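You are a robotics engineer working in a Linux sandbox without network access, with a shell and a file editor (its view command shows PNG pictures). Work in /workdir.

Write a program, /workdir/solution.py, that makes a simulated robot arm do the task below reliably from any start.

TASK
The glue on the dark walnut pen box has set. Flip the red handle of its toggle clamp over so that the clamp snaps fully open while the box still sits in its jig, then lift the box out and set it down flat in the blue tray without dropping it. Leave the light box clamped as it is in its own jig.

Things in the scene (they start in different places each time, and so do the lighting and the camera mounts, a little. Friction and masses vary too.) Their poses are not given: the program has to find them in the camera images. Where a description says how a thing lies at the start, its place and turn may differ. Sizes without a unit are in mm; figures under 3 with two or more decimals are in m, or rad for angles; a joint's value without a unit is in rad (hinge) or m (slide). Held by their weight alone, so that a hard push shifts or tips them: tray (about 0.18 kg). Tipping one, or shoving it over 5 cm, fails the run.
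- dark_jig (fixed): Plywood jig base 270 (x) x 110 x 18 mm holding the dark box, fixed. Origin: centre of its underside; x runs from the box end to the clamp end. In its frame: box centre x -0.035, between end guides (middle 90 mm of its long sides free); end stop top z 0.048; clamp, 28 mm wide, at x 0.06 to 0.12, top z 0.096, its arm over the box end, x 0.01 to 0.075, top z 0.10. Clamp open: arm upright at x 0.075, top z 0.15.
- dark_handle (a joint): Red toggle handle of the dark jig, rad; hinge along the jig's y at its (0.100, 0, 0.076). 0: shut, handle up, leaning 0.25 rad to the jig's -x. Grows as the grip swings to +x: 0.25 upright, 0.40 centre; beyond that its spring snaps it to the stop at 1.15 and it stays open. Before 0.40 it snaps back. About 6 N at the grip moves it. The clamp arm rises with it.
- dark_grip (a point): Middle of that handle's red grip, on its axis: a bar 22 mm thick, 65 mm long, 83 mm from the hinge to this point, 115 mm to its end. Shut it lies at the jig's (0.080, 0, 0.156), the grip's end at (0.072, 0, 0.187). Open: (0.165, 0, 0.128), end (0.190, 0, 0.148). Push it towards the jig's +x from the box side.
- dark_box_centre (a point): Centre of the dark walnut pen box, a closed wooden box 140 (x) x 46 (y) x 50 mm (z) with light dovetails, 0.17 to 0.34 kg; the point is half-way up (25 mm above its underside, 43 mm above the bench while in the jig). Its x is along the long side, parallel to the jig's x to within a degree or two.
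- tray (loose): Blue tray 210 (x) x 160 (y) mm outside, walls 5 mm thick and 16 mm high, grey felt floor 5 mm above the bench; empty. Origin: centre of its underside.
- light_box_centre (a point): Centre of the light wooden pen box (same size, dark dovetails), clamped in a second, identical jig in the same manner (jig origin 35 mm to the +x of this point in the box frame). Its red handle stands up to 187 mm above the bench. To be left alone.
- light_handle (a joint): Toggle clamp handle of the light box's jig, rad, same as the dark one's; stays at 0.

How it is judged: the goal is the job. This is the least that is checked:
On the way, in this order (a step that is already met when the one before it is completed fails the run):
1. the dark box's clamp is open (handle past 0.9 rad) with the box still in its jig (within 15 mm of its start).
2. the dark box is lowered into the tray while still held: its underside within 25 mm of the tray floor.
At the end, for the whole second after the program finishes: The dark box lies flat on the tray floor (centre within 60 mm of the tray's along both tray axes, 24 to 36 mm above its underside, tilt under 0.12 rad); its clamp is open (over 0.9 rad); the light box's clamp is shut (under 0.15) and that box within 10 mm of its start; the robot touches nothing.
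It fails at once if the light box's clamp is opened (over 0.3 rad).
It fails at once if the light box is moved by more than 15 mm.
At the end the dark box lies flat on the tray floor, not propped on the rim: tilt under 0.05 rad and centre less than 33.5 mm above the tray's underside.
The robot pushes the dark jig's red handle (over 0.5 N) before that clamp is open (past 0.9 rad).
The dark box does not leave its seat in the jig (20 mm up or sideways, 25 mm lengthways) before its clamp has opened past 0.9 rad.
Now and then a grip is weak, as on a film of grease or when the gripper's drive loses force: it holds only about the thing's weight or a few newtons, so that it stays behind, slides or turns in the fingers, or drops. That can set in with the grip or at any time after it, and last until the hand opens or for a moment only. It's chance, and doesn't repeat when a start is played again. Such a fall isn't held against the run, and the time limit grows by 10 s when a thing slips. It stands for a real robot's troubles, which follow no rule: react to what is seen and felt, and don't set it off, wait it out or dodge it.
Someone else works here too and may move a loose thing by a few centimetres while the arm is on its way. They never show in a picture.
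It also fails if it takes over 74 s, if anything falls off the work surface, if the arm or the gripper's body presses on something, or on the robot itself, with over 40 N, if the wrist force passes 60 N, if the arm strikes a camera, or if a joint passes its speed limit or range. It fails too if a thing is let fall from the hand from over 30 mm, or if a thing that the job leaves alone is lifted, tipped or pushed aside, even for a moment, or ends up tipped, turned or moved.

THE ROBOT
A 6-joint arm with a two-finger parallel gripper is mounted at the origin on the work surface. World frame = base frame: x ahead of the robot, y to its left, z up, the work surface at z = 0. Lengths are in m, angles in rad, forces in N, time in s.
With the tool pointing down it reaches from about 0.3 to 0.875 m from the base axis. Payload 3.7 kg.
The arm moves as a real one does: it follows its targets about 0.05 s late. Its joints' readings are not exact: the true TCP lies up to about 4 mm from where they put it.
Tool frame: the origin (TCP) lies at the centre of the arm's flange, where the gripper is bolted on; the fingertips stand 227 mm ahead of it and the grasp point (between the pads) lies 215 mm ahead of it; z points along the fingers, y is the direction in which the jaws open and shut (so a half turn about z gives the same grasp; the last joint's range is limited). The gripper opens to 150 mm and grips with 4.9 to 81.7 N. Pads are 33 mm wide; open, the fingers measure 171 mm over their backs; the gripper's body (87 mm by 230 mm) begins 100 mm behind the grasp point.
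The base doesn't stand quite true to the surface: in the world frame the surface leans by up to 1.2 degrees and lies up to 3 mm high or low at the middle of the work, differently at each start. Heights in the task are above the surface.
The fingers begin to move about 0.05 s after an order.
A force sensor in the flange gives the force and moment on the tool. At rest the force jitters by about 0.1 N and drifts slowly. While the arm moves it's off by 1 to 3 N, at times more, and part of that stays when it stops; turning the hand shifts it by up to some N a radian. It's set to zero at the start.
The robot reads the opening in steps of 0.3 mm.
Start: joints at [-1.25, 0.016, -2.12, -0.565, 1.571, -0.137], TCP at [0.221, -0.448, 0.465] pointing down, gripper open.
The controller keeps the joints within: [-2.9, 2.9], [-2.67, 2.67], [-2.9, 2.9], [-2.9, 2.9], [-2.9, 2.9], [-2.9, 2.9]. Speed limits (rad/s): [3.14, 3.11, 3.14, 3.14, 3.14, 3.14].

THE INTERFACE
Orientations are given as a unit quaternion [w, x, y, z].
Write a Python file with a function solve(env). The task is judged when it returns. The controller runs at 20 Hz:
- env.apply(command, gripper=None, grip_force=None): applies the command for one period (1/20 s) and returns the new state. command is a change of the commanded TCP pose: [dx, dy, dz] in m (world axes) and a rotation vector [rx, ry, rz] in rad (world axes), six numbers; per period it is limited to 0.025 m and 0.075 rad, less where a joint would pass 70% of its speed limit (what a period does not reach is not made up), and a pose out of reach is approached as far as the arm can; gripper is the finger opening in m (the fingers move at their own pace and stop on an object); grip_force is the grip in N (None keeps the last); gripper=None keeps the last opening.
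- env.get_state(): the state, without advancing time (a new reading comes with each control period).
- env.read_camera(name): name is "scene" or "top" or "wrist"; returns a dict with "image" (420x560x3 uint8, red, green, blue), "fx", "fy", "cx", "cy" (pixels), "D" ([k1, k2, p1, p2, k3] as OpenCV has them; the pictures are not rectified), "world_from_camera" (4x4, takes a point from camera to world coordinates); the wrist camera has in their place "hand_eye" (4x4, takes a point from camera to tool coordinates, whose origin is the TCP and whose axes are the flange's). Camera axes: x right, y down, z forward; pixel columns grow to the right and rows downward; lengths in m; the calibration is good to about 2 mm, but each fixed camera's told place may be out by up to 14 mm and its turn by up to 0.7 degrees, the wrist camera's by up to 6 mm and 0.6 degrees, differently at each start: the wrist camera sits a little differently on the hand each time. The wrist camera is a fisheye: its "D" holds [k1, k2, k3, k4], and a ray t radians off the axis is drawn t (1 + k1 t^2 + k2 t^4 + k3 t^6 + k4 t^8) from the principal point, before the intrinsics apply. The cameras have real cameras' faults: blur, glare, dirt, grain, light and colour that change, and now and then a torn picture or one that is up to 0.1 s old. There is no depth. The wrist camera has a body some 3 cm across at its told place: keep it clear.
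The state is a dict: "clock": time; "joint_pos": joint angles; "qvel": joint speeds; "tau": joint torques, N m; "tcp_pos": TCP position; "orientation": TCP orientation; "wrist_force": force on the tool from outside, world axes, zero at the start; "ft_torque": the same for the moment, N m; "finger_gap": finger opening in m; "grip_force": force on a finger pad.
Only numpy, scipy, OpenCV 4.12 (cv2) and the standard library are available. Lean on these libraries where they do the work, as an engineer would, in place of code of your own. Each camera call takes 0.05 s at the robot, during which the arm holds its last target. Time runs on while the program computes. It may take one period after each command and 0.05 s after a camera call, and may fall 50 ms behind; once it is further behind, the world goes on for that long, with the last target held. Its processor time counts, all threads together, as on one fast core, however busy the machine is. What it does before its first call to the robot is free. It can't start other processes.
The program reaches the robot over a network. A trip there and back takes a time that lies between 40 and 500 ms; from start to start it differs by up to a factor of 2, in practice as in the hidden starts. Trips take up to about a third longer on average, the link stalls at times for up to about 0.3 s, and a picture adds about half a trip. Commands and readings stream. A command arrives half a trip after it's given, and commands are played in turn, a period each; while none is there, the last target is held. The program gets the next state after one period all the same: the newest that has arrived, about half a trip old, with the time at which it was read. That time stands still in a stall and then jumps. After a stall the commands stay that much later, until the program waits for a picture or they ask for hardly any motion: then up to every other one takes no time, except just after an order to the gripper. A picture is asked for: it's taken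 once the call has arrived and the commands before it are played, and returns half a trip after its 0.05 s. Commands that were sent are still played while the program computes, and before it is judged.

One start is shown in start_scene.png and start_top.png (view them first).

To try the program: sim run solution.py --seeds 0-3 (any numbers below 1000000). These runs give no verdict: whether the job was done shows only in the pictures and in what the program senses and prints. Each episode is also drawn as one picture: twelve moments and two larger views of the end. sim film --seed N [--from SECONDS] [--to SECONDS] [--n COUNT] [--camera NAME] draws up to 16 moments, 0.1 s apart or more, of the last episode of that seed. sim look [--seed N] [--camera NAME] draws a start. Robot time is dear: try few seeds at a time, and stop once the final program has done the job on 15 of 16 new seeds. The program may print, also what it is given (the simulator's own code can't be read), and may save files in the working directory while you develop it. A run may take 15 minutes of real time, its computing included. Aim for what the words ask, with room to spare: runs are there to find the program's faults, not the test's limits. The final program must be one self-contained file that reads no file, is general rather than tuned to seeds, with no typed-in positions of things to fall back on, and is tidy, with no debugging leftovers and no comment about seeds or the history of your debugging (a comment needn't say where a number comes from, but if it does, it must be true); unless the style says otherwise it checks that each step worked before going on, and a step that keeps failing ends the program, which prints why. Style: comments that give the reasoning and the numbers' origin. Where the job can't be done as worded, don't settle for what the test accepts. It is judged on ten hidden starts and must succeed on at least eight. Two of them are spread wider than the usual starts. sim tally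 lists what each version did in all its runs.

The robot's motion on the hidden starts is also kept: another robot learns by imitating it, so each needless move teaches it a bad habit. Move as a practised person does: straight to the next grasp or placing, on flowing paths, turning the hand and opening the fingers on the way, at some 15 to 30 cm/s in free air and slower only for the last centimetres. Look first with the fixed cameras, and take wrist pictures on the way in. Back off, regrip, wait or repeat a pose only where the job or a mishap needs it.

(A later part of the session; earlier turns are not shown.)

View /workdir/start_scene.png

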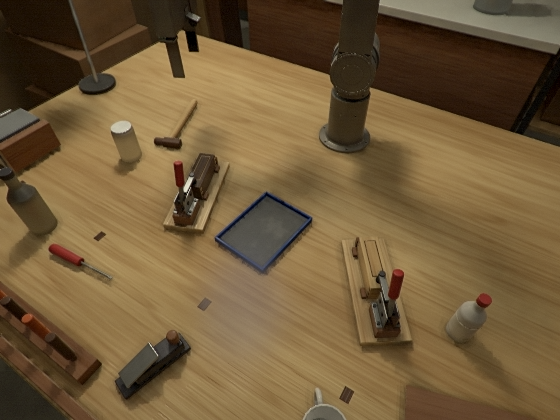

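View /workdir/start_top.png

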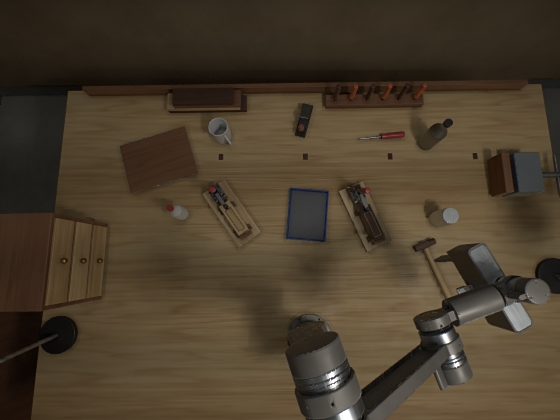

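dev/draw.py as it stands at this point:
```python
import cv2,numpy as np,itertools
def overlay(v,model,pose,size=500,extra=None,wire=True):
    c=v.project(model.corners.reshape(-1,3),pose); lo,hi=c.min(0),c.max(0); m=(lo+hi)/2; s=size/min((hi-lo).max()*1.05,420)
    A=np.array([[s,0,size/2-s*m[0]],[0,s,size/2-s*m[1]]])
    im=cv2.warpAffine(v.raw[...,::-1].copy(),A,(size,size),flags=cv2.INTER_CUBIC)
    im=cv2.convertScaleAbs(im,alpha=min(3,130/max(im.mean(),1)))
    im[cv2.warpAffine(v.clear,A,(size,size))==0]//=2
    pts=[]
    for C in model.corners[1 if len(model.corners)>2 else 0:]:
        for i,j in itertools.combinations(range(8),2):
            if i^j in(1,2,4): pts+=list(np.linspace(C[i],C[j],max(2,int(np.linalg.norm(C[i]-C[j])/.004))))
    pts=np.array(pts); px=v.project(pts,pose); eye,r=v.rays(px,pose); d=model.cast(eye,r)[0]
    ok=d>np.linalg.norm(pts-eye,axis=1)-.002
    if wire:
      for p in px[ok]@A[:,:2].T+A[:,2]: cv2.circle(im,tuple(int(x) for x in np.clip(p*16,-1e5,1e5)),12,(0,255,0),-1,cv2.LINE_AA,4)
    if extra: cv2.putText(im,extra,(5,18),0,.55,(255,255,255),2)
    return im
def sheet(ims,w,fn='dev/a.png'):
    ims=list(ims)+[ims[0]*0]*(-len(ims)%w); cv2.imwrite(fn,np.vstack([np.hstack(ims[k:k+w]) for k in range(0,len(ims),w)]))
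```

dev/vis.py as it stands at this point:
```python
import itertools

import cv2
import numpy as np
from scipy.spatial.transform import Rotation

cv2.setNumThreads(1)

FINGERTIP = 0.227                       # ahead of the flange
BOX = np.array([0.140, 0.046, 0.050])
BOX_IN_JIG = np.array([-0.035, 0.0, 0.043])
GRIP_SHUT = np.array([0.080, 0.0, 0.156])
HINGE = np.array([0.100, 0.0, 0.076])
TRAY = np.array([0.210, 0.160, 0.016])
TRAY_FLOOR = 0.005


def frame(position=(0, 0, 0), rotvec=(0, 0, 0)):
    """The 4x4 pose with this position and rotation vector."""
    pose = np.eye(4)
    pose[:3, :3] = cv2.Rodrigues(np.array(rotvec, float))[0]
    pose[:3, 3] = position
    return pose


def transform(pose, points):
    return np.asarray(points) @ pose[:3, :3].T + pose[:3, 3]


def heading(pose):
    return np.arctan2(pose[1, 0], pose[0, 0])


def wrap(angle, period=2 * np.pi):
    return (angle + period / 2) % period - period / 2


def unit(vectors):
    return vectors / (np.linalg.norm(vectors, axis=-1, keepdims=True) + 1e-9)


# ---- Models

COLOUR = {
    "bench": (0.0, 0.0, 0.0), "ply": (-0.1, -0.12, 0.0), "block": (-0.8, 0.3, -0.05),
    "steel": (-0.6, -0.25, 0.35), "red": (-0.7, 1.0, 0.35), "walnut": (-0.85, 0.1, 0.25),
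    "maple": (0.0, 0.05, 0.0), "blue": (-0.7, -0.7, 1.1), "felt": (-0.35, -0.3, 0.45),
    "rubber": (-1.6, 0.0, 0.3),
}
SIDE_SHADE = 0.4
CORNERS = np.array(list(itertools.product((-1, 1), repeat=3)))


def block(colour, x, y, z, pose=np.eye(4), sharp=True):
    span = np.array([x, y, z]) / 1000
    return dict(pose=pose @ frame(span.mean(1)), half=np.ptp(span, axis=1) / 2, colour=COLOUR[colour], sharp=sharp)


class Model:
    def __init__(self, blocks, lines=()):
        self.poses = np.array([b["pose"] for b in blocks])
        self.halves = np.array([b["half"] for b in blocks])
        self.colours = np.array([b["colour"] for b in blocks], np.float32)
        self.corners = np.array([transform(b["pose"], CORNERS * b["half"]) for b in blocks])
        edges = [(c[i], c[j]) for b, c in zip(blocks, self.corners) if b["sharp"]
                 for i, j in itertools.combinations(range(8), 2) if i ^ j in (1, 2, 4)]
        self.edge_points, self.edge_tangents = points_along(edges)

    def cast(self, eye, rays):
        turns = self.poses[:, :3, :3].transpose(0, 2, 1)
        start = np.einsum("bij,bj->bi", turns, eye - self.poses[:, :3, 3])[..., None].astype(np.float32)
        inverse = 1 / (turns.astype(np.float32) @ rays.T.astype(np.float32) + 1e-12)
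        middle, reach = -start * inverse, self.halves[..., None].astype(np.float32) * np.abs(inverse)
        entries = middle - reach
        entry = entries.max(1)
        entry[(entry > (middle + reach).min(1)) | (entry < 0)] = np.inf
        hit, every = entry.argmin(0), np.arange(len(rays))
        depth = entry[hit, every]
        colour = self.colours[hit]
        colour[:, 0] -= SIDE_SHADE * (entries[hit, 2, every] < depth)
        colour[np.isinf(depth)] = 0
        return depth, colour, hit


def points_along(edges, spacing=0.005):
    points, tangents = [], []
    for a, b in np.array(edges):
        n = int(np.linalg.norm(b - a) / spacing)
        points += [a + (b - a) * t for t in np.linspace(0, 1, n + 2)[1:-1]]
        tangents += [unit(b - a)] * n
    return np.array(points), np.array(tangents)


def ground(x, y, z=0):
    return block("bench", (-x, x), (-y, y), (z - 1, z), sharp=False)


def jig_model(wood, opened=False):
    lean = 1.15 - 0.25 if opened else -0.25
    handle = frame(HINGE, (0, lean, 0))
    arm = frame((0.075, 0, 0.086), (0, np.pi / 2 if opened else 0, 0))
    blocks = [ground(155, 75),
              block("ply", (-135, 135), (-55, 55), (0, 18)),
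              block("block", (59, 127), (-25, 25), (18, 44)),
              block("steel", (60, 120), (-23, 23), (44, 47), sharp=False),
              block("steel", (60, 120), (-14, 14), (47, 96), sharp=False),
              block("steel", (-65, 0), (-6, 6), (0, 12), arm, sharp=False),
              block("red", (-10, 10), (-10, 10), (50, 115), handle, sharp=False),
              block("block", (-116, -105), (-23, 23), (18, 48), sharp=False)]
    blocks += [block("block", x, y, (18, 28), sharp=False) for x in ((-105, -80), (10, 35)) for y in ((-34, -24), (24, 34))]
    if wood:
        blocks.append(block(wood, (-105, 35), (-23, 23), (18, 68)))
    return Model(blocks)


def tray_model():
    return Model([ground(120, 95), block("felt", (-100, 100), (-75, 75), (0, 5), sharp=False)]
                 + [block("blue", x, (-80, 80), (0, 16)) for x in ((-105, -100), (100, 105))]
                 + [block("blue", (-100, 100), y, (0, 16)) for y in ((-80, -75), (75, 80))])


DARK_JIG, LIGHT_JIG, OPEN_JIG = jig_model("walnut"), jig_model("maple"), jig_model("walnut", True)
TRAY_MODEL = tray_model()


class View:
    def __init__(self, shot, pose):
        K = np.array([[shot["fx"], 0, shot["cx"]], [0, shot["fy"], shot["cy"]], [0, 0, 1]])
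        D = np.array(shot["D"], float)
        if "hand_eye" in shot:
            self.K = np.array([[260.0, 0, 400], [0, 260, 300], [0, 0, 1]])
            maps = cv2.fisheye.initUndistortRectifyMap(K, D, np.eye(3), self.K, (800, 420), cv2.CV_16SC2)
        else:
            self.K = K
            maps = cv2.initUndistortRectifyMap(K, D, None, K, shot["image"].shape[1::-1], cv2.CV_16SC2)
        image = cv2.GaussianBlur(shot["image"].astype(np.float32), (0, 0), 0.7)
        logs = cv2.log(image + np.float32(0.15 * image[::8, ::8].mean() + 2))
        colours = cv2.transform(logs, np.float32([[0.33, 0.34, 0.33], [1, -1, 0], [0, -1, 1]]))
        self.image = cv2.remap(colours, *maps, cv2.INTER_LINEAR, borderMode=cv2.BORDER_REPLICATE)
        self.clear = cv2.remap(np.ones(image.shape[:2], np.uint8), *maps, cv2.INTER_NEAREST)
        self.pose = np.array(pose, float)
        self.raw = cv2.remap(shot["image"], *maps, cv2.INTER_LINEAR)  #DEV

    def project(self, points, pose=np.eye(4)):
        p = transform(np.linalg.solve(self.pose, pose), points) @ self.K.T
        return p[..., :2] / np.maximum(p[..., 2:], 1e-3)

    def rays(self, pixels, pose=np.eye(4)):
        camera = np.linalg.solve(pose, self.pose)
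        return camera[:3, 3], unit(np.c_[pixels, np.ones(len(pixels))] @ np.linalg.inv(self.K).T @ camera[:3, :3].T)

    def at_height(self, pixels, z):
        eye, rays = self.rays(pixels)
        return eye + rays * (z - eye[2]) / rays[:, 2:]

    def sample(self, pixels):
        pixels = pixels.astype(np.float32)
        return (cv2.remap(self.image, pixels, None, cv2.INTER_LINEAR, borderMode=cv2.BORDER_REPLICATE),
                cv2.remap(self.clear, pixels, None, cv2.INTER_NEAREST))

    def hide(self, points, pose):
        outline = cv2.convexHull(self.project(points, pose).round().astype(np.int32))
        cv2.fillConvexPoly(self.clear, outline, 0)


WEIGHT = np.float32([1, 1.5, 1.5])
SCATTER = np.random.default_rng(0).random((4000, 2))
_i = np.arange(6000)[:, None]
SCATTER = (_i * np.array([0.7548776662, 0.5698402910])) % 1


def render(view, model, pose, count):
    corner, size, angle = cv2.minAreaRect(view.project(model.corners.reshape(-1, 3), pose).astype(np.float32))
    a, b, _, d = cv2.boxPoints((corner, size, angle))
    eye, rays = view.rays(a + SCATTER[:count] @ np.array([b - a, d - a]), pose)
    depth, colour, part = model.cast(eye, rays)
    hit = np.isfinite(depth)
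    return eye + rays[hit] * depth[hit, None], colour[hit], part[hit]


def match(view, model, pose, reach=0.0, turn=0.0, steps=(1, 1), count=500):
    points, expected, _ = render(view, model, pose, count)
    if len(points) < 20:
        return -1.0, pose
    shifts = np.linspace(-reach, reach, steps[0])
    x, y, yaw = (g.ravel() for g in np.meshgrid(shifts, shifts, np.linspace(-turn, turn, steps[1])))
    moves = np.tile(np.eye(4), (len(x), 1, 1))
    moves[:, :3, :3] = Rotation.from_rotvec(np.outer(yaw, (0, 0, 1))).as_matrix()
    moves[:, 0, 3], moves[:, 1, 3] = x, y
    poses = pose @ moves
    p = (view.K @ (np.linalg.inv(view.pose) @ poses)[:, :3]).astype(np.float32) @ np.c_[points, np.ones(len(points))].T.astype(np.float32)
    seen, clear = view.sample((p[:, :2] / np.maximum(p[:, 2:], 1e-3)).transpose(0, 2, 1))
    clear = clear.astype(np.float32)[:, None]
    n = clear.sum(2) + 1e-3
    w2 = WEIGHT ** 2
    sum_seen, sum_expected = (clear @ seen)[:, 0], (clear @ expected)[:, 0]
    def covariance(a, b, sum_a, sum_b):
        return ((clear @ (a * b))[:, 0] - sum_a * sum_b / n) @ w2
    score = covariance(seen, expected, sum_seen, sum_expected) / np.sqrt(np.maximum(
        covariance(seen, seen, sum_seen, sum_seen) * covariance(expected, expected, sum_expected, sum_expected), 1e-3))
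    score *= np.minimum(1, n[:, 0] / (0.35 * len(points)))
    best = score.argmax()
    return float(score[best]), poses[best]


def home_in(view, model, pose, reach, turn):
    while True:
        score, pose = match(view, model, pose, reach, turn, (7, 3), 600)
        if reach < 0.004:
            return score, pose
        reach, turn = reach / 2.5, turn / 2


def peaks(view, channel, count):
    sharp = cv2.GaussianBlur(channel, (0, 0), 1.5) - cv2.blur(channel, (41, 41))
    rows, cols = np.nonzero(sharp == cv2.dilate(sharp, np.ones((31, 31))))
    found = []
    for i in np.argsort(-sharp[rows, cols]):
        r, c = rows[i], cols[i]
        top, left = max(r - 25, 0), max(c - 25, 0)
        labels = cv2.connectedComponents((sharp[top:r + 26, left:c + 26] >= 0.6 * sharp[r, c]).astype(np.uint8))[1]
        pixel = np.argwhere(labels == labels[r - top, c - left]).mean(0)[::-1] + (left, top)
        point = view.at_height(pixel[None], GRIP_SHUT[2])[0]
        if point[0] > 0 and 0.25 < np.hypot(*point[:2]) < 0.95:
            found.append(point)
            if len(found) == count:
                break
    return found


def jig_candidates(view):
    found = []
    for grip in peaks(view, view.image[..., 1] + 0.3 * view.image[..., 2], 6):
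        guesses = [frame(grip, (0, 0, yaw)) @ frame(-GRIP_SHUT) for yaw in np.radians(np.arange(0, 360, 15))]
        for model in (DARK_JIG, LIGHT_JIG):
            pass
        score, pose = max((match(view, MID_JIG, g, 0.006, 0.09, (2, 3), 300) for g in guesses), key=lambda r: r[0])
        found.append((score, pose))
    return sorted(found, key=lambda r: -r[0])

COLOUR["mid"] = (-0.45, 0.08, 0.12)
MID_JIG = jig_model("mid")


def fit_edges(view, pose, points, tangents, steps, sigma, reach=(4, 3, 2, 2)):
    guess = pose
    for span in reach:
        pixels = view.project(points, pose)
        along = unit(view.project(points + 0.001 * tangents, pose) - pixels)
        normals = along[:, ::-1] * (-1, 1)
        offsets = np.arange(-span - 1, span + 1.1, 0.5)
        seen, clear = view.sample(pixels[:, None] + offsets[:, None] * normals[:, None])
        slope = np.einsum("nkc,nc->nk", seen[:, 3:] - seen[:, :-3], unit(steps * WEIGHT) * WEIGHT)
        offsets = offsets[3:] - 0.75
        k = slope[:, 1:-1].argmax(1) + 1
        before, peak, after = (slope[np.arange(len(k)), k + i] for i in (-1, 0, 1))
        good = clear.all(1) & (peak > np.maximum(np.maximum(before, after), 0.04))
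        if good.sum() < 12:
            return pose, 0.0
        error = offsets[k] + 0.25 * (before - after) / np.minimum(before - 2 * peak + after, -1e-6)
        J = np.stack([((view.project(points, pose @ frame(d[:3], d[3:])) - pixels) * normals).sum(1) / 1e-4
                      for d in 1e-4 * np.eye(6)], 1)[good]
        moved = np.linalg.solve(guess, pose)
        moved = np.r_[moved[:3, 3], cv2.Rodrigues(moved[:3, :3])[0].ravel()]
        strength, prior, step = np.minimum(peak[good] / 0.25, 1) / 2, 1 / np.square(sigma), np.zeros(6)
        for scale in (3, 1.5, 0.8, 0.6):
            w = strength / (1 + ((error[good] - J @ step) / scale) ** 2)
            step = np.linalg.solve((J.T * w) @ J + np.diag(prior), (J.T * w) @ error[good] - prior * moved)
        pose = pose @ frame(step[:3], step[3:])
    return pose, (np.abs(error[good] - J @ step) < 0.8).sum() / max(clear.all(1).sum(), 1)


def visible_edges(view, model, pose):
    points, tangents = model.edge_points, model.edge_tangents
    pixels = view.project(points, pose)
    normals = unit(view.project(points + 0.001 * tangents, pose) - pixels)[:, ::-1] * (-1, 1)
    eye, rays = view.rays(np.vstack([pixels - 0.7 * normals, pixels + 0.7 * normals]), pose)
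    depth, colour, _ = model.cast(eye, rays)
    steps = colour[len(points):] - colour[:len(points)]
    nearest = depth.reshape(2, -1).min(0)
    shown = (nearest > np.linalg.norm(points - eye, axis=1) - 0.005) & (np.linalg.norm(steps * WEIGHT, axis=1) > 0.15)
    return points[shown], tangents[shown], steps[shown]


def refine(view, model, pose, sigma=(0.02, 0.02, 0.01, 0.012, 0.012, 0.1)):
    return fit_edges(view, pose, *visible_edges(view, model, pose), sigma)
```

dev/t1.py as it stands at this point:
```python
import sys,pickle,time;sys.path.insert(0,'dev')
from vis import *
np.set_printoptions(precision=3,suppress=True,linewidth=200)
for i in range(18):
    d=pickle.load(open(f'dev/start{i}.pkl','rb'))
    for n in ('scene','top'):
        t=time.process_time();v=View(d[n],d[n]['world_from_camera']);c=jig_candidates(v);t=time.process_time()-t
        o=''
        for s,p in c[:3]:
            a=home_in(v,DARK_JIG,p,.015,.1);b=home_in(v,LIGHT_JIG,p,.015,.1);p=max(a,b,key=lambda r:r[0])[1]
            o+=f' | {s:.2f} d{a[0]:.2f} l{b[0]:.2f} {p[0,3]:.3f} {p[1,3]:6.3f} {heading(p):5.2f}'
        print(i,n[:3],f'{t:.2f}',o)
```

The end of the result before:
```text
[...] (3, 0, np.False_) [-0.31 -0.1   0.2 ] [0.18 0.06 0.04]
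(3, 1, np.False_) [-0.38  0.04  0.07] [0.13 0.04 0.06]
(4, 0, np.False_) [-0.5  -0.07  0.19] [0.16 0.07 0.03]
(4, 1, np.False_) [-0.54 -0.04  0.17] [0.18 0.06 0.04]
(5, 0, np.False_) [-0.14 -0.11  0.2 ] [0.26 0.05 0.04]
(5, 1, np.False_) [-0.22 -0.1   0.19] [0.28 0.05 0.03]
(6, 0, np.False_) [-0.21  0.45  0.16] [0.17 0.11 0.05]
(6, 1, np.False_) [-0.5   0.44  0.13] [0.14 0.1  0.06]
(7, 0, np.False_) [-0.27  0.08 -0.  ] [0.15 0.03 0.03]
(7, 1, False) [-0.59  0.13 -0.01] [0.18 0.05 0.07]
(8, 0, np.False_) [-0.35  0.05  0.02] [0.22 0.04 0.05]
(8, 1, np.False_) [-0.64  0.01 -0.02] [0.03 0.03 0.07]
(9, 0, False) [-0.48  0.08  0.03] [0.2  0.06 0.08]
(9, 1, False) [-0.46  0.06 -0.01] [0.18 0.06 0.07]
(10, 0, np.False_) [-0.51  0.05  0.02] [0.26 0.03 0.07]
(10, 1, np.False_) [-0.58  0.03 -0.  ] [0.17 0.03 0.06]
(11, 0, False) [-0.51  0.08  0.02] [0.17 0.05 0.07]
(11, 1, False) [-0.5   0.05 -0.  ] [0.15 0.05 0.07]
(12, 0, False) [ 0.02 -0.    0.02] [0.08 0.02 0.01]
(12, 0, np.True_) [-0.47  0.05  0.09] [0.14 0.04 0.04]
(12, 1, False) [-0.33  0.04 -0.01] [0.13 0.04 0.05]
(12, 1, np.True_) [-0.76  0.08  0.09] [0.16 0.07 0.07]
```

```bash
cd /workdir; cat > dev/p1.py <<'E'
"""Unclamp the walnut pen box and set it down in the blue tray.

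Vision: jig, tray and box are modelled as coloured blocks. A model is found by correlating
its rendering with a picture, and then pulled onto the picture's edges. The fixed cameras
say roughly where things are; wrist pictures, taken where the hand slows down anyway, give
the millimetres and confirm each step.

Motion: poses are 4x4 matrices. The "hand" frame lies between the fingertips, with z up the
fingers, the jaws along y and the wrist camera on the +x side. Lengths are in m, except the
spans given to block(), which are in mm.
"""
import itertools

import cv2
import numpy as np
from scipy.spatial.transform import Rotation

cv2.setNumThreads(1)    # all threads' time counts, so more of them gain nothing


class Failure(Exception):
    """A step kept failing; the message says which."""


# ---------------------------------------------------------------- geometry

def frame(position=(0, 0, 0), rotvec=(0, 0, 0)):
    pose = np.eye(4)
    pose[:3, :3] = cv2.Rodrigues(np.array(rotvec, float))[0]
    pose[:3, 3] = position
    return pose


def upright(position, yaw):
    return frame(position, (0, 0, yaw))


def transform(pose, points):
    return np.asarray(points) @ pose[:3, :3].T + pose[:3, 3]


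def rotvec_of(pose):
    return Rotation.from_matrix(pose[:3, :3]).as_rotvec()


def heading(pose):
    return np.arctan2(pose[1, 0], pose[0, 0])


def tilt(pose):
    return np.arccos(np.clip(pose[2, 2], -1, 1))


def wrap(angle, period=2 * np.pi):
    return (angle + period / 2) % period - period / 2


def unit(vectors):
    return vectors / (np.linalg.norm(vectors, axis=-1, keepdims=True) + 1e-9)


def spread(reach, count):
    return np.linspace(-reach, reach, count)


def grid(x=0, y=0, z=0, roll=0, pitch=0, yaw=0):
    """Every combination of the given shifts and turns, as a stack of poses."""
    values = np.stack(np.meshgrid(x, y, z, roll, pitch, yaw), -1).reshape(-1, 6).astype(float)
    moves = np.tile(np.eye(4), (len(values), 1, 1))
    moves[:, :3, 3] = values[:, :3]
    moves[:, :3, :3] = Rotation.from_euler("xyz", values[:, 3:]).as_matrix()
    return moves


# ---------------------------------------------------------------- models

# From the task's description.
FLANGE = frame((0, 0, 0.227), (np.pi, 0, 0))    # the tool frame in the hand frame
BOX_WIDTH, BOX_HEIGHT = 0.046, 0.050
BOX_IN_JIG = frame((-0.035, 0, 0.043))
GRIP_SHUT = np.array([0.080, 0, 0.156])
BOX_IN_TRAY = frame((0, 0, 0.005 + BOX_HEIGHT / 2))

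# Colours as (log brightness, log red/green, log blue/green) less the bench's, which makes
# them independent of the light. Rounded from averages over practice pictures.
COLOUR = {
    "bench": (0, 0, 0), "ply": (-0.05, -0.05, 0.02), "hardwood": (-0.4, 0.1, 0),
    "steel": (-0.35, -0.08, 0.2), "red": (-0.25, 0.5, 0.15), "walnut": (-0.52, 0.05, 0.09),
    "maple": (0.02, 0, 0.02), "either wood": (-0.25, 0.03, 0.05), "blue": (-0.45, -0.4, 0.65),
    "felt": (-0.25, -0.2, 0.25), "hand": (-1, 0, 0.1),
}
SIDE_SHADE = 0.25                       # upright faces are this much darker
WEIGHT = np.float32([1, 2.5, 2.5])      # hue counts more: shadows barely change it
CORNERS = np.array(list(itertools.product((-1, 1), repeat=3)))
EDGES = [(i, j) for i, j in itertools.combinations(range(8), 2) if i ^ j in (1, 2, 4)]


def block(colour, x, y, z, pose=np.eye(4), exact=False):
    """A cuboid spanning x, y, z (mm) in the frame `pose`. Only exact ones' edges are fitted."""
    spans = np.array([x, y, z]) / 1000
    return {"pose": pose @ frame(spans.mean(1)), "half": np.ptp(spans, axis=1) / 2,
            "colour": COLOUR[colour], "exact": exact}


def points_along(segments, spacing):
    """Points along line segments, and the segment's direction at each."""
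    points, tangents = [], []
    for a, b in np.array(segments):
        count = int(np.linalg.norm(b - a) / spacing)
        points += list(np.linspace(a, b, count + 2)[1:-1])
        tangents += [unit(b - a)] * count
    return np.array(points), np.array(tangents)


class Model:
    """A rigid thing made of blocks."""

    def __init__(self, blocks):
        self.poses = np.array([b["pose"] for b in blocks])
        self.halves = np.array([b["half"] for b in blocks])
        self.colours = np.float32([b["colour"] for b in blocks])
        self.corners = np.array([transform(b["pose"], CORNERS * b["half"]) for b in blocks])
        self.edges = points_along([(c[i], c[j]) for b, c in zip(blocks, self.corners)
                                   if b["exact"] for i, j in EDGES], 0.005)
        self.outline = np.vstack([*self.corners, points_along(
            [(c[i], c[j]) for c in self.corners for i, j in EDGES], 0.025)[0]])

    def cast(self, eye, rays):
        """Depth (inf for a miss) and colour of what each ray meets first: the slab test."""
        turns = self.poses[:, :3, :3].transpose(0, 2, 1)
        start = np.float32(turns @ (eye - self.poses[:, :3, 3])[..., None])
        inverse = 1 / (np.float32(turns) @ np.float32(rays.T) + 1e-12)
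        middle, reach = -start * inverse, np.float32(self.halves[..., None]) * np.abs(inverse)
        entries = middle - reach
        entry = entries.max(1)
        entry[(entry > (middle + reach).min(1)) | (entry < 0)] = np.inf
        hit, every = entry.argmin(0), np.arange(len(rays))
        depth, colour = entry[hit, every], self.colours[hit]
        colour[:, 0] -= SIDE_SHADE * (entries[hit, 2, every] < depth)
        colour[np.isinf(depth)] = 0
        return depth, colour


def ground(x, y, z=0, colour="bench"):
    """A patch of background round a thing, so that its outline counts in the match."""
    return block(colour, (-x, x), (-y, y), (z - 1, z))


def box_blocks(wood, inlay, pose=np.eye(4)):
    """The pen box about its centre; the inlaid line on its lid is measured in pictures."""
    lines = [((-59, 59), (y - 1, y + 1)) for y in (-13, 13)]
    lines += [((x - 1, x + 1), (-13, 13)) for x in (-58, 58)]
    return ([block(wood, (-70, 70), (-23, 23), (-25, 25), pose, True)]
            + [block(inlay, x, y, (25, 25.1), pose, True) for x, y in lines if inlay])


def jig_model(box, opened=False):
    """The jig as described in the task; riser, foot and guides are sized from pictures."""
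    handle = frame((0.100, 0, 0.076), (0, 1.15 * opened - 0.25, 0))
    arm = frame((0.075, 0, 0.086), (0, np.pi / 2 * opened, 0))
    guides = [block("hardwood", x, y, (18, 28))
              for x in ((-105, -80), (10, 35)) for y in ((-33, -24), (24, 33))]
    return Model([ground(155, 75),
                  block("ply", (-135, 135), (-55, 55), (0, 18), exact=True),
                  block("hardwood", (59, 127), (-25, 25), (18, 44), exact=True),
                  block("steel", (60, 120), (-23, 23), (44, 47)),
                  block("steel", (60, 120), (-14, 14), (47, 96)),
                  block("steel", (-65, 0), (-6, 6), (0, 14), arm),
                  block("red", (-10, 10), (-10, 10), (50, 115), handle),
                  block("hardwood", (-116, -105), (-23, 23), (18, 48)),
                  *guides, *box])


def hand_blocks(gap):
    """Fingers and gripper body in the hand frame, with the jaws `gap` apart."""
    inner = gap * 500
    return [block("hand", (-17, 17), (inner, inner + 11), (0, 112)),
            block("hand", (-17, 17), (-inner - 11, -inner), (0, 112)),
            block("hand", (-44, 44), (-115, 115), (112, 227))]


DARK_JIG = jig_model(box_blocks("walnut", "maple", BOX_IN_JIG))
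OPEN_JIG = jig_model(box_blocks("walnut", "maple", BOX_IN_JIG), opened=True)
LIGHT_JIG = jig_model(box_blocks("maple", "walnut", BOX_IN_JIG))
ANY_JIG = jig_model(box_blocks("either wood", None, BOX_IN_JIG))
EMPTY_JIG = jig_model([], opened=True)
TRAY = Model([ground(120, 95), block("felt", (-100, 100), (-75, 75), (0, 5))]
             + [block("blue", x, (-80, 80), (0, 16), exact=True) for x in ((-105, -100), (100, 105))]
             + [block("blue", (-100, 100), y, (0, 16), exact=True) for y in ((-80, -75), (75, 80))])
BOX_ON_WOOD, BOX_ON_FELT = (Model([ground(90, 45, -25, colour), *box_blocks("walnut", "maple")])
                            for colour in ("bench", "felt"))


# ---------------------------------------------------------------- vision

class View:
    """A picture, rectified to a pinhole camera and converted to the models' colour space."""

    def __init__(self, shot, pose):
        K = np.array([[shot["fx"], 0, shot["cx"]], [0, shot["fy"], shot["cy"]], [0, 0, 1]])
        D = np.array(shot["D"], float)
        if "hand_eye" in shot:
            # 57 degrees to each side, and down to where the gripper's body blocks the view.
            self.K = np.array([[260.0, 0, 400], [0, 260, 300], [0, 0, 1]])
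            maps = cv2.fisheye.initUndistortRectifyMap(K, D, np.eye(3), self.K, (800, 420), cv2.CV_16SC2)
        else:
            self.K = K
            maps = cv2.initUndistortRectifyMap(K, D, None, K, shot["image"].shape[1::-1], cv2.CV_16SC2)
        image = cv2.GaussianBlur(np.float32(shot["image"]), (0, 0), 0.7)
        # The offset keeps the logarithm from blowing up the grain in dark places.
        logs = cv2.log(image + np.float32(0.15 * image[::8, ::8].mean() + 2))
        colours = cv2.transform(logs, np.float32([[0.33, 0.34, 0.33], [1, -1, 0], [0, -1, 1]]))
        self.image = cv2.remap(colours, *maps, cv2.INTER_LINEAR, borderMode=cv2.BORDER_REPLICATE)
        self.clear = cv2.remap(np.ones(image.shape[:2], np.uint8), *maps, cv2.INTER_NEAREST)
        self.pose = np.array(pose, float)

    def project(self, points, pose=np.eye(4)):
        p = transform(np.linalg.solve(self.pose, pose), points) @ self.K.T
        return p[..., :2] / np.maximum(p[..., 2:], 1e-3)

    def project_edges(self, points, tangents, pose):
        """Pixels of edge points, and the edges' normals in the picture."""
        pixels = self.project(points, pose)
        along = unit(self.project(points + 0.001 * tangents, pose) - pixels)
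        return pixels, along[:, ::-1] * (-1, 1)

    def rays(self, pixels, pose=np.eye(4)):
        """The camera's place and the pixels' directions, in the frame `pose`."""
        camera = np.linalg.solve(pose, self.pose)
        rays = np.c_[pixels, np.ones(len(pixels))] @ np.linalg.inv(self.K).T
        return camera[:3, 3], unit(rays @ camera[:3, :3].T)

    def sample(self, pixels):
        """Colours at a 2-D array of pixels, and whether the view is clear there."""
        pixels = np.float32(pixels)
        return (cv2.remap(self.image, pixels, None, cv2.INTER_LINEAR, borderMode=cv2.BORDER_REPLICATE),
                cv2.remap(self.clear, pixels, None, cv2.INTER_NEAREST))

    def hide(self, blocks, pose):
        """Mark what these blocks cover, with 2 mm to spare, as not to be used."""
        for b in blocks:
            pixels = self.project(CORNERS * (b["half"] + 0.002), pose @ b["pose"])
            cv2.fillConvexPoly(self.clear, cv2.convexHull(np.int32(np.clip(pixels, -2e4, 2e4))), 0)


# Evenly scattered points in the unit square (the R2 sequence).
SCATTER = np.outer(np.arange(3000), (0.7548776662, 0.5698402910)) % 1


def match(view, model, pose, moves=grid(), count=600):
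    """The best correlation of model and picture over the poses `pose @ moves`, and that pose."""
    outline = np.float32(view.project(model.corners.reshape(-1, 3), pose))
    a, b, _, d = cv2.boxPoints(cv2.minAreaRect(outline))
    eye, rays = view.rays(a + SCATTER[:count] @ np.array([b - a, d - a]), pose)
    depth, expected = model.cast(eye, rays)
    hit = np.isfinite(depth)
    if hit.sum() < 20:
        return 0.0, pose
    points, expected = np.c_[eye + rays[hit] * depth[hit, None], np.ones(hit.sum())], expected[hit]
    poses = pose @ moves
    p = np.float32(view.K @ np.linalg.inv(view.pose)[:3] @ poses) @ np.float32(points.T)
    seen, clear = view.sample((p[:, :2] / np.maximum(p[:, 2:], 1e-3)).transpose(0, 2, 1))
    clear = np.float32(clear[:, None])
    used = clear.sum(2) + 1e-3

    def covariance(u, v):
        return ((clear @ (u * v))[:, 0] - (clear @ u)[:, 0] * (clear @ v)[:, 0] / used) @ WEIGHT ** 2

    seen = seen - seen[0].mean(0)
    scores = covariance(seen, expected) / np.sqrt(
        np.maximum(covariance(seen, seen) * covariance(expected, expected), 1e-3))
    scores *= np.minimum(1, used[:, 0] / (0.35 * len(points)))    # a sliver proves little
    return float(scores.max()), poses[scores.argmax()]


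def best_of(results):
    return max(results, key=lambda result: result[0])


def home_in(view, model, pose, reach, turn):
    """Search the model's own plane, within `reach` and `turn`, on ever finer grids."""
    while True:
        shifts = spread(reach, max(5, 2 * round(reach / 0.008) + 1))
        score, pose = match(view, model, pose, grid(shifts, shifts, yaw=spread(turn, 5)))
        if reach < 0.004:
            return score, pose
        reach, turn = min(reach / 2.5, 0.008), turn / 2.5


def fit_edges(view, pose, points, tangents, steps, sigma):
    """Pull edge points onto the picture's edges by robust Gauss-Newton steps.

    `steps` is the colour change expected across each edge; `sigma` is how far the pose may
    be out along and about its axes. Returns the pose and the share of points on an edge.
    """
    guess, prior = pose, 1 / np.square(sigma)
    for span in (4, 3, 2, 2):       # pixels searched to each side
        pixels, normals = view.project_edges(points, tangents, pose)
        offsets = np.arange(-span - 1, span + 1.1, 0.5)
        seen, clear = view.sample(pixels[:, None] + offsets[:, None] * normals[:, None])
        # Blur is symmetric in brightness, not in its logarithm.
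        seen[..., 0] = np.exp(seen[..., 0] - seen[..., 0].mean(1, keepdims=True))
        slope = np.einsum("nkc,nc->nk", seen[:, 3:] - seen[:, :-3], unit(steps * WEIGHT) * WEIGHT)
        k = slope[:, 1:-1].argmax(1) + 1
        before, peak, after = (slope[np.arange(len(k)), k + i] for i in (-1, 0, 1))
        good = clear.all(1) & (peak > np.maximum(np.maximum(before, after), 0.04))
        if good.sum() < 12:
            return guess, 0.0
        vertex = 0.25 * (before - after) / np.minimum(before - 2 * peak + after, -1e-6)
        error = (offsets[k] + 0.75 + vertex)[good]
        J = np.stack([((view.project(points, pose @ frame(d[:3], d[3:])) - pixels) * normals).sum(1)
                      for d in 1e-4 * np.eye(6)], 1)[good] / 1e-4
        moved = np.linalg.solve(guess, pose)
        moved, step = np.r_[moved[:3, 3], rotvec_of(moved)], np.zeros(6)
        for scale in (3, 1.5, 0.8, 0.6):
            weight = np.minimum(2 * peak[good], 0.5) / (1 + ((error - J @ step) / scale) ** 2)
            step = np.linalg.solve(J.T * weight @ J + np.diag(prior), J.T * weight @ error - prior * moved)
        pose = pose @ frame(step[:3], step[3:])
    return pose, (np.abs(error - J @ step) < 0.8).sum() / clear.all(1).sum()


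ON_BENCH = (0.02, 0.02, 0.005, 0.006, 0.006, 0.1)    # sigma of a thing standing on the bench


def refine(view, model, pose, sigma=ON_BENCH):
    """Fit those of the model's edges that are in sight and have some contrast."""
    points, tangents = model.edges
    pixels, normals = view.project_edges(points, tangents, pose)
    eye, rays = view.rays(np.vstack([pixels - 0.7 * normals, pixels + 0.7 * normals]), pose)
    depth, colour = model.cast(eye, rays)
    steps = colour[len(points):] - colour[:len(points)]
    shown = ((depth.reshape(2, -1).min(0) > np.linalg.norm(points - eye, axis=1) - 0.005)
             & (np.linalg.norm(steps * WEIGHT, axis=1) > 0.15))
    if not shown.any():
        return pose, 0.0
    return fit_edges(view, pose, points[shown], tangents[shown], steps[shown], sigma)


def locate(view, model, pose, reach, turn):
    """Find a thing near where it's expected: (correlation, pose)."""
    pose = home_in(view, model, pose, reach, turn)[1]
    for _ in range(2):
        pose = refine(view, model, pose)[0]
    return match(view, model, pose, count=2000)


def blobs(view, mix, size, height, count):
    """Where, at `height`, the strongest blobs of a colour lie within the arm's reach."""
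    channel = view.image @ np.float32(mix)
    strength = cv2.GaussianBlur(channel, (0, 0), size) - cv2.blur(channel, (int(20 * size),) * 2)
    peaks = np.argwhere(strength == cv2.dilate(strength, np.ones((31, 31))))
    found = []
    for row, col in sorted(peaks, key=lambda peak: -strength[tuple(peak)]):
        top, left = max(row - 40, 0), max(col - 40, 0)
        strong = strength[top:row + 41, left:col + 41] >= 0.6 * strength[row, col]
        labels = cv2.connectedComponents(np.uint8(strong))[1]
        centre = np.argwhere(labels == labels[row - top, col - left]).mean(0) + (top, left)
        eye, (ray,) = view.rays(centre[None, ::-1])
        point = eye + ray * (height - eye[2]) / ray[2]
        if point[0] > 0 and 0.25 < np.hypot(*point[:2]) < 0.95:
            found.append(point)
        if len(found) == count:
            break
    return found


def compare_views(views, model, pose, source):
    """Score a guess from the view `source` in all fixed views, and average their poses.

    The cameras' mounting errors let them disagree by about 35 mm. A view spoilt by glare
    or darkness scores low and so has little say in the pose.
    """
    scores, poses = zip(*(home_in(view, model, pose, 0.012 if view is source else 0.035, 0.1)
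                          for view in views))
    say = np.maximum(scores, 0.01) ** 4
    position = np.average([p[:3, 3] for p in poses], axis=0, weights=say)
    turn = np.average([wrap(heading(p) - heading(pose)) for p in poses], weights=say)
    return (max(scores) + np.mean(scores)) / 2, upright(position, heading(pose) + turn)


def find_jigs(views):
    """Try a jig at every turn under each red blob: (dark score, pose), (light score, pose)."""
    darks, lights = [], []
    wiggle = grid(spread(0.006, 2), spread(0.006, 2), yaw=spread(0.09, 3))
    for view in views:
        guesses = [best_of(match(view, ANY_JIG, upright(grip, yaw) @ frame(-GRIP_SHUT), wiggle, 300)
                           for yaw in np.radians(np.arange(0, 360, 15)))
                   for grip in blobs(view, (0, 1, 0.3), 1.5, GRIP_SHUT[2], 6)]
        for _, pose in sorted(guesses, key=lambda guess: -guess[0])[:3]:
            darks.append(compare_views(views, DARK_JIG, pose, view))
            lights.append(compare_views(views, LIGHT_JIG, pose, view))
    pairs = [(dark, light) for dark in darks for light in lights
             if np.linalg.norm(dark[1][:2, 3] - light[1][:2, 3]) > 0.11]    # a jig's width
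    return max(pairs, key=lambda pair: pair[0][0] + pair[1][0], default=((0, None), (0, None)))


def find_tray(views):
    """Try the tray at every turn on each blue blob: (score, pose)."""
    results = [(0, None)]
    wiggle = grid(spread(0.032, 9), spread(0.032, 9))
    for view in views:
        guesses = [match(view, TRAY, upright(centre, yaw), wiggle, 250)
                   for centre in blobs(view, (0, -1, 1), 10, 0, 3)
                   for yaw in np.radians(np.arange(-90, 90, 15))]
        if guesses:
            results.append(compare_views(views, TRAY, best_of(guesses)[1], view))
    return best_of(results)


def calibrate_wrist(shot, gap):
    """The wrist camera's true pose in the hand frame, from where it sees the open fingers.

    Its told mount may be 6 mm out, more than the box's play between its guides. The fingers'
    outline is taken from the average of practice pictures.
    """
    camera = FLANGE @ np.array(shot["hand_eye"])
    view = View(shot, camera)
    segments = []
    for side in (-1, 1):
        pad, back = side * gap / 2, side * (gap / 2 + 0.0105)
        outline = [[(0.013, pad, 0.003), (-0.012, pad, 0.003)],
                   [(-0.0142, pad, 0.006), (-0.0142, pad, 0.06)],
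                   [(0.0175, back, 0.09), (0.0162, back, 0.003)]]
        segments += [segment[::side] for segment in outline]
    points, tangents = points_along(segments, 0.002)
    # Dark inside the outline and bright outside: find the shift first, then fit the edges.
    pixels, normals = view.project_edges(points, tangents, np.eye(4))
    moves = grid(spread(0.009, 13), spread(0.009, 13), spread(0.008, 5))
    shifted = np.array([view.project(points, move) for move in moves])
    contrast = (view.sample(shifted + 1.5 * normals)[0] - view.sample(shifted - 1.5 * normals)[0])[..., 0]
    guess = moves[np.tanh(3 * contrast).mean(1).argmax()]
    steps = np.tile((1.0, 0, 0), (len(points), 1))
    hand, support = fit_edges(view, guess, points, tangents, steps, (0.004,) * 3 + (0.004,) * 3)
    return (np.linalg.solve(hand, camera) if support > 0.5 else camera), hand, support
E
cat > dev/t1.py <<'E'
import sys,pickle,time;sys.path.insert(0,'dev')
from p1 import *
from draw import *
np.set_printoptions(precision=3,suppress=True,linewidth=200)
ims=[];acc={}
for i in range(18):
    d=pickle.load(open(f'dev/start{i}.pkl','rb'))
    t=time.process_time();vs=[View(d[n],d[n]['world_from_camera']) for n in('scene','top')]
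    r=[*find_jigs(vs),find_tray(vs)];c,h,q=calibrate_wrist(d['wrist'],.15);t=time.process_time()-t
    print(i,f'{t:.2f}',*[f'| {s:.2f} {p[0,3]:.3f} {p[1,3]:6.3f} {heading(p):5.2f}' for s,p in r],'swap %.2f %.2f'%(compare_views(vs,LIGHT_JIG,r[0][1],None)[0],compare_views(vs,DARK_JIG,r[1][1],None)[0]),(h[:3,3]*1000).round(1),np.degrees(rotvec_of(h)).round(2),round(q,2))
    v=vs[0];p=locate(v,TRAY,r[2][1],.03,.1)[1]
    f=lambda P:v.sample(v.project(np.array(P),p)[None])[0][0].mean(0)
    b=f([(x,y,0) for x in(-.1,0,.1) for y in(-.1,.1)])
    acc.setdefault('felt',[]).append(f([(x,y,.005) for x in(-.05,0,.05) for y in(-.04,.04)])-b)
    acc.setdefault('blue',[]).append(f([(x,y,.016) for x in(-.05,0,.05) for y in(-.0775,.0775)])-b)
for k in acc: print(k,np.median(acc[k],0))
E
export OMP_NUM_THREADS=1 OPENBLAS_NUM_THREADS=1; python3 dev/t1.py
```

```text
0 0.44 | 0.77 0.524  0.077  0.80 | 0.70 0.401  0.307 -0.09 | 0.76 0.578 -0.164  0.02 swap 0.68 0.64 [-5.3 -8.3  0.9] [-0.   -0.   -0.01] 0.32
1 0.40 | 0.70 0.585  0.148 -0.65 | 0.71 0.453 -0.095 -0.19 | 0.78 0.433 -0.349 -0.20 swap 0.61 0.64 [9.2 4.4 9.3] [0.02 0.01 0.02] 0.3
2 0.41 | 0.74 0.468 -0.304 -0.62 | 0.65 0.608  0.098 -0.23 | 0.72 0.380  0.301 -0.14 swap 0.56 0.53 [-7.7 10.  -7.3] [-0.01 -0.02  0.01] 0.23
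3 0.43 | 0.75 0.346  0.356 -0.16 | 0.69 0.501 -0.127 -0.07 | 0.80 0.570  0.108 -0.10 swap 0.69 0.60 [-10.   -5.9  -4.8] [-0.03 -0.   -0.06] 0.29
4 0.41 | 0.78 0.473 -0.273 -0.48 | 0.67 0.471  0.051 -0.44 | 0.77 0.633  0.224 -0.01 swap 0.62 0.62 [ 8.7  1.1 11.1] [-0.02  0.01 -0.03] 0.32
5 0.43 | 0.73 0.466 -0.088  0.04 | 0.59 0.452  0.115  0.35 | 0.60 0.484 -0.282  0.00 swap 0.62 0.62 [-2.8 10.8 -8.3] [-0.03 -0.02 -0.01] 0.33
6 0.44 | 0.77 0.510 -0.302 -0.44 | 0.67 0.458  0.155  0.23 | 0.79 0.573 -0.013 -0.09 swap 0.62 0.56 [-4.1  8.8  0.9] [0.02 0.02 0.01] 0.24
7 0.41 | 0.75 0.498  0.276  0.05 | 0.70 0.399  0.074  0.15 | 0.71 0.579 -0.327 -0.11 swap 0.65 0.65 [ 8.6  6.1 -3.5] [-0.01  0.01  0.01] 0.26
8 0.44 | 0.80 0.464  0.195 -0.41 | 0.75 0.526 -0.054 -0.24 | 0.73 0.537 -0.290 -0.09 swap 0.66 0.66 [0.9 8.3 7.9] [-0.03  0.01 -0.02] 0.23
9 0.41 | 0.56 0.500  0.311  0.34 | 0.74 0.437  0.087  0.53 | 0.80 0.604 -0.307 -0.17 swap 0.41 0.66 [-3.1  8.4 -3.9] [ 0.  0. -0.] 0.05
10 0.45 | 0.76 0.442  0.253 -0.06 | 0.73 0.536 -0.100 -0.19 | 0.72 0.545 -0.318 -0.08 swap 0.66 0.62 [-6.7 -8.5  6.7] [-0.   -0.01 -0.03] 0.13
11 0.45 | 0.77 0.437  0.353  0.04 | 0.63 0.478  0.041 -0.04 | 0.78 0.578 -0.270  0.00 swap 0.70 0.56 [9. 9. 4.] [0. 0. 0.] 0.0
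12 0.45 | 0.71 0.482  0.325 -0.02 | 0.64 0.546  0.105 -0.55 | 0.79 0.638 -0.130  0.12 swap 0.65 0.58 [-2.4  8.8 -8.3] [-0.04 -0.04 -0.01] 0.16
13 0.45 | 0.68 0.489 -0.289 -0.52 | 0.59 0.422  0.129 -0.08 | 0.73 0.522 -0.063  0.01 swap 0.57 0.52 [-8.2  8.5 -6.6] [-0.01 -0.03  0.03] 0.34
14 0.42 | 0.70 0.521  0.009 -0.19 | 0.72 0.380  0.271  0.10 | 0.74 0.583 -0.272  0.12 swap 0.54 0.65 [-5.8  9.2 -7.9] [0.01 0.   0.  ] 0.3
15 0.41 | 0.70 0.528  0.326  0.07 | 0.54 0.498  0.011  0.25 | 0.73 0.621 -0.185  0.07 swap 0.61 0.52 [-3.1  4.4  4. ] [ 0. -0. -0.] 0.18
16 0.40 | 0.82 0.540 -0.244 -0.46 | 0.73 0.515  0.305  0.08 | 0.81 0.504  0.013  0.04 swap 0.69 0.65 [-8.7  0.4 -7.8] [ 0.01 -0.04 -0.  ] 0.31
17 0.41 | 0.71 0.546 -0.112 -0.23 | 0.71 0.420  0.274  0.14 | 0.75 0.592  0.106  0.13 swap 0.52 0.67 [-5.  -9.3 -0.3] [ 0.01 -0.01  0.  ] 0.31
felt [-0.144 -0.185  0.247]
blue [-0.281 -0.216  0.481]
```

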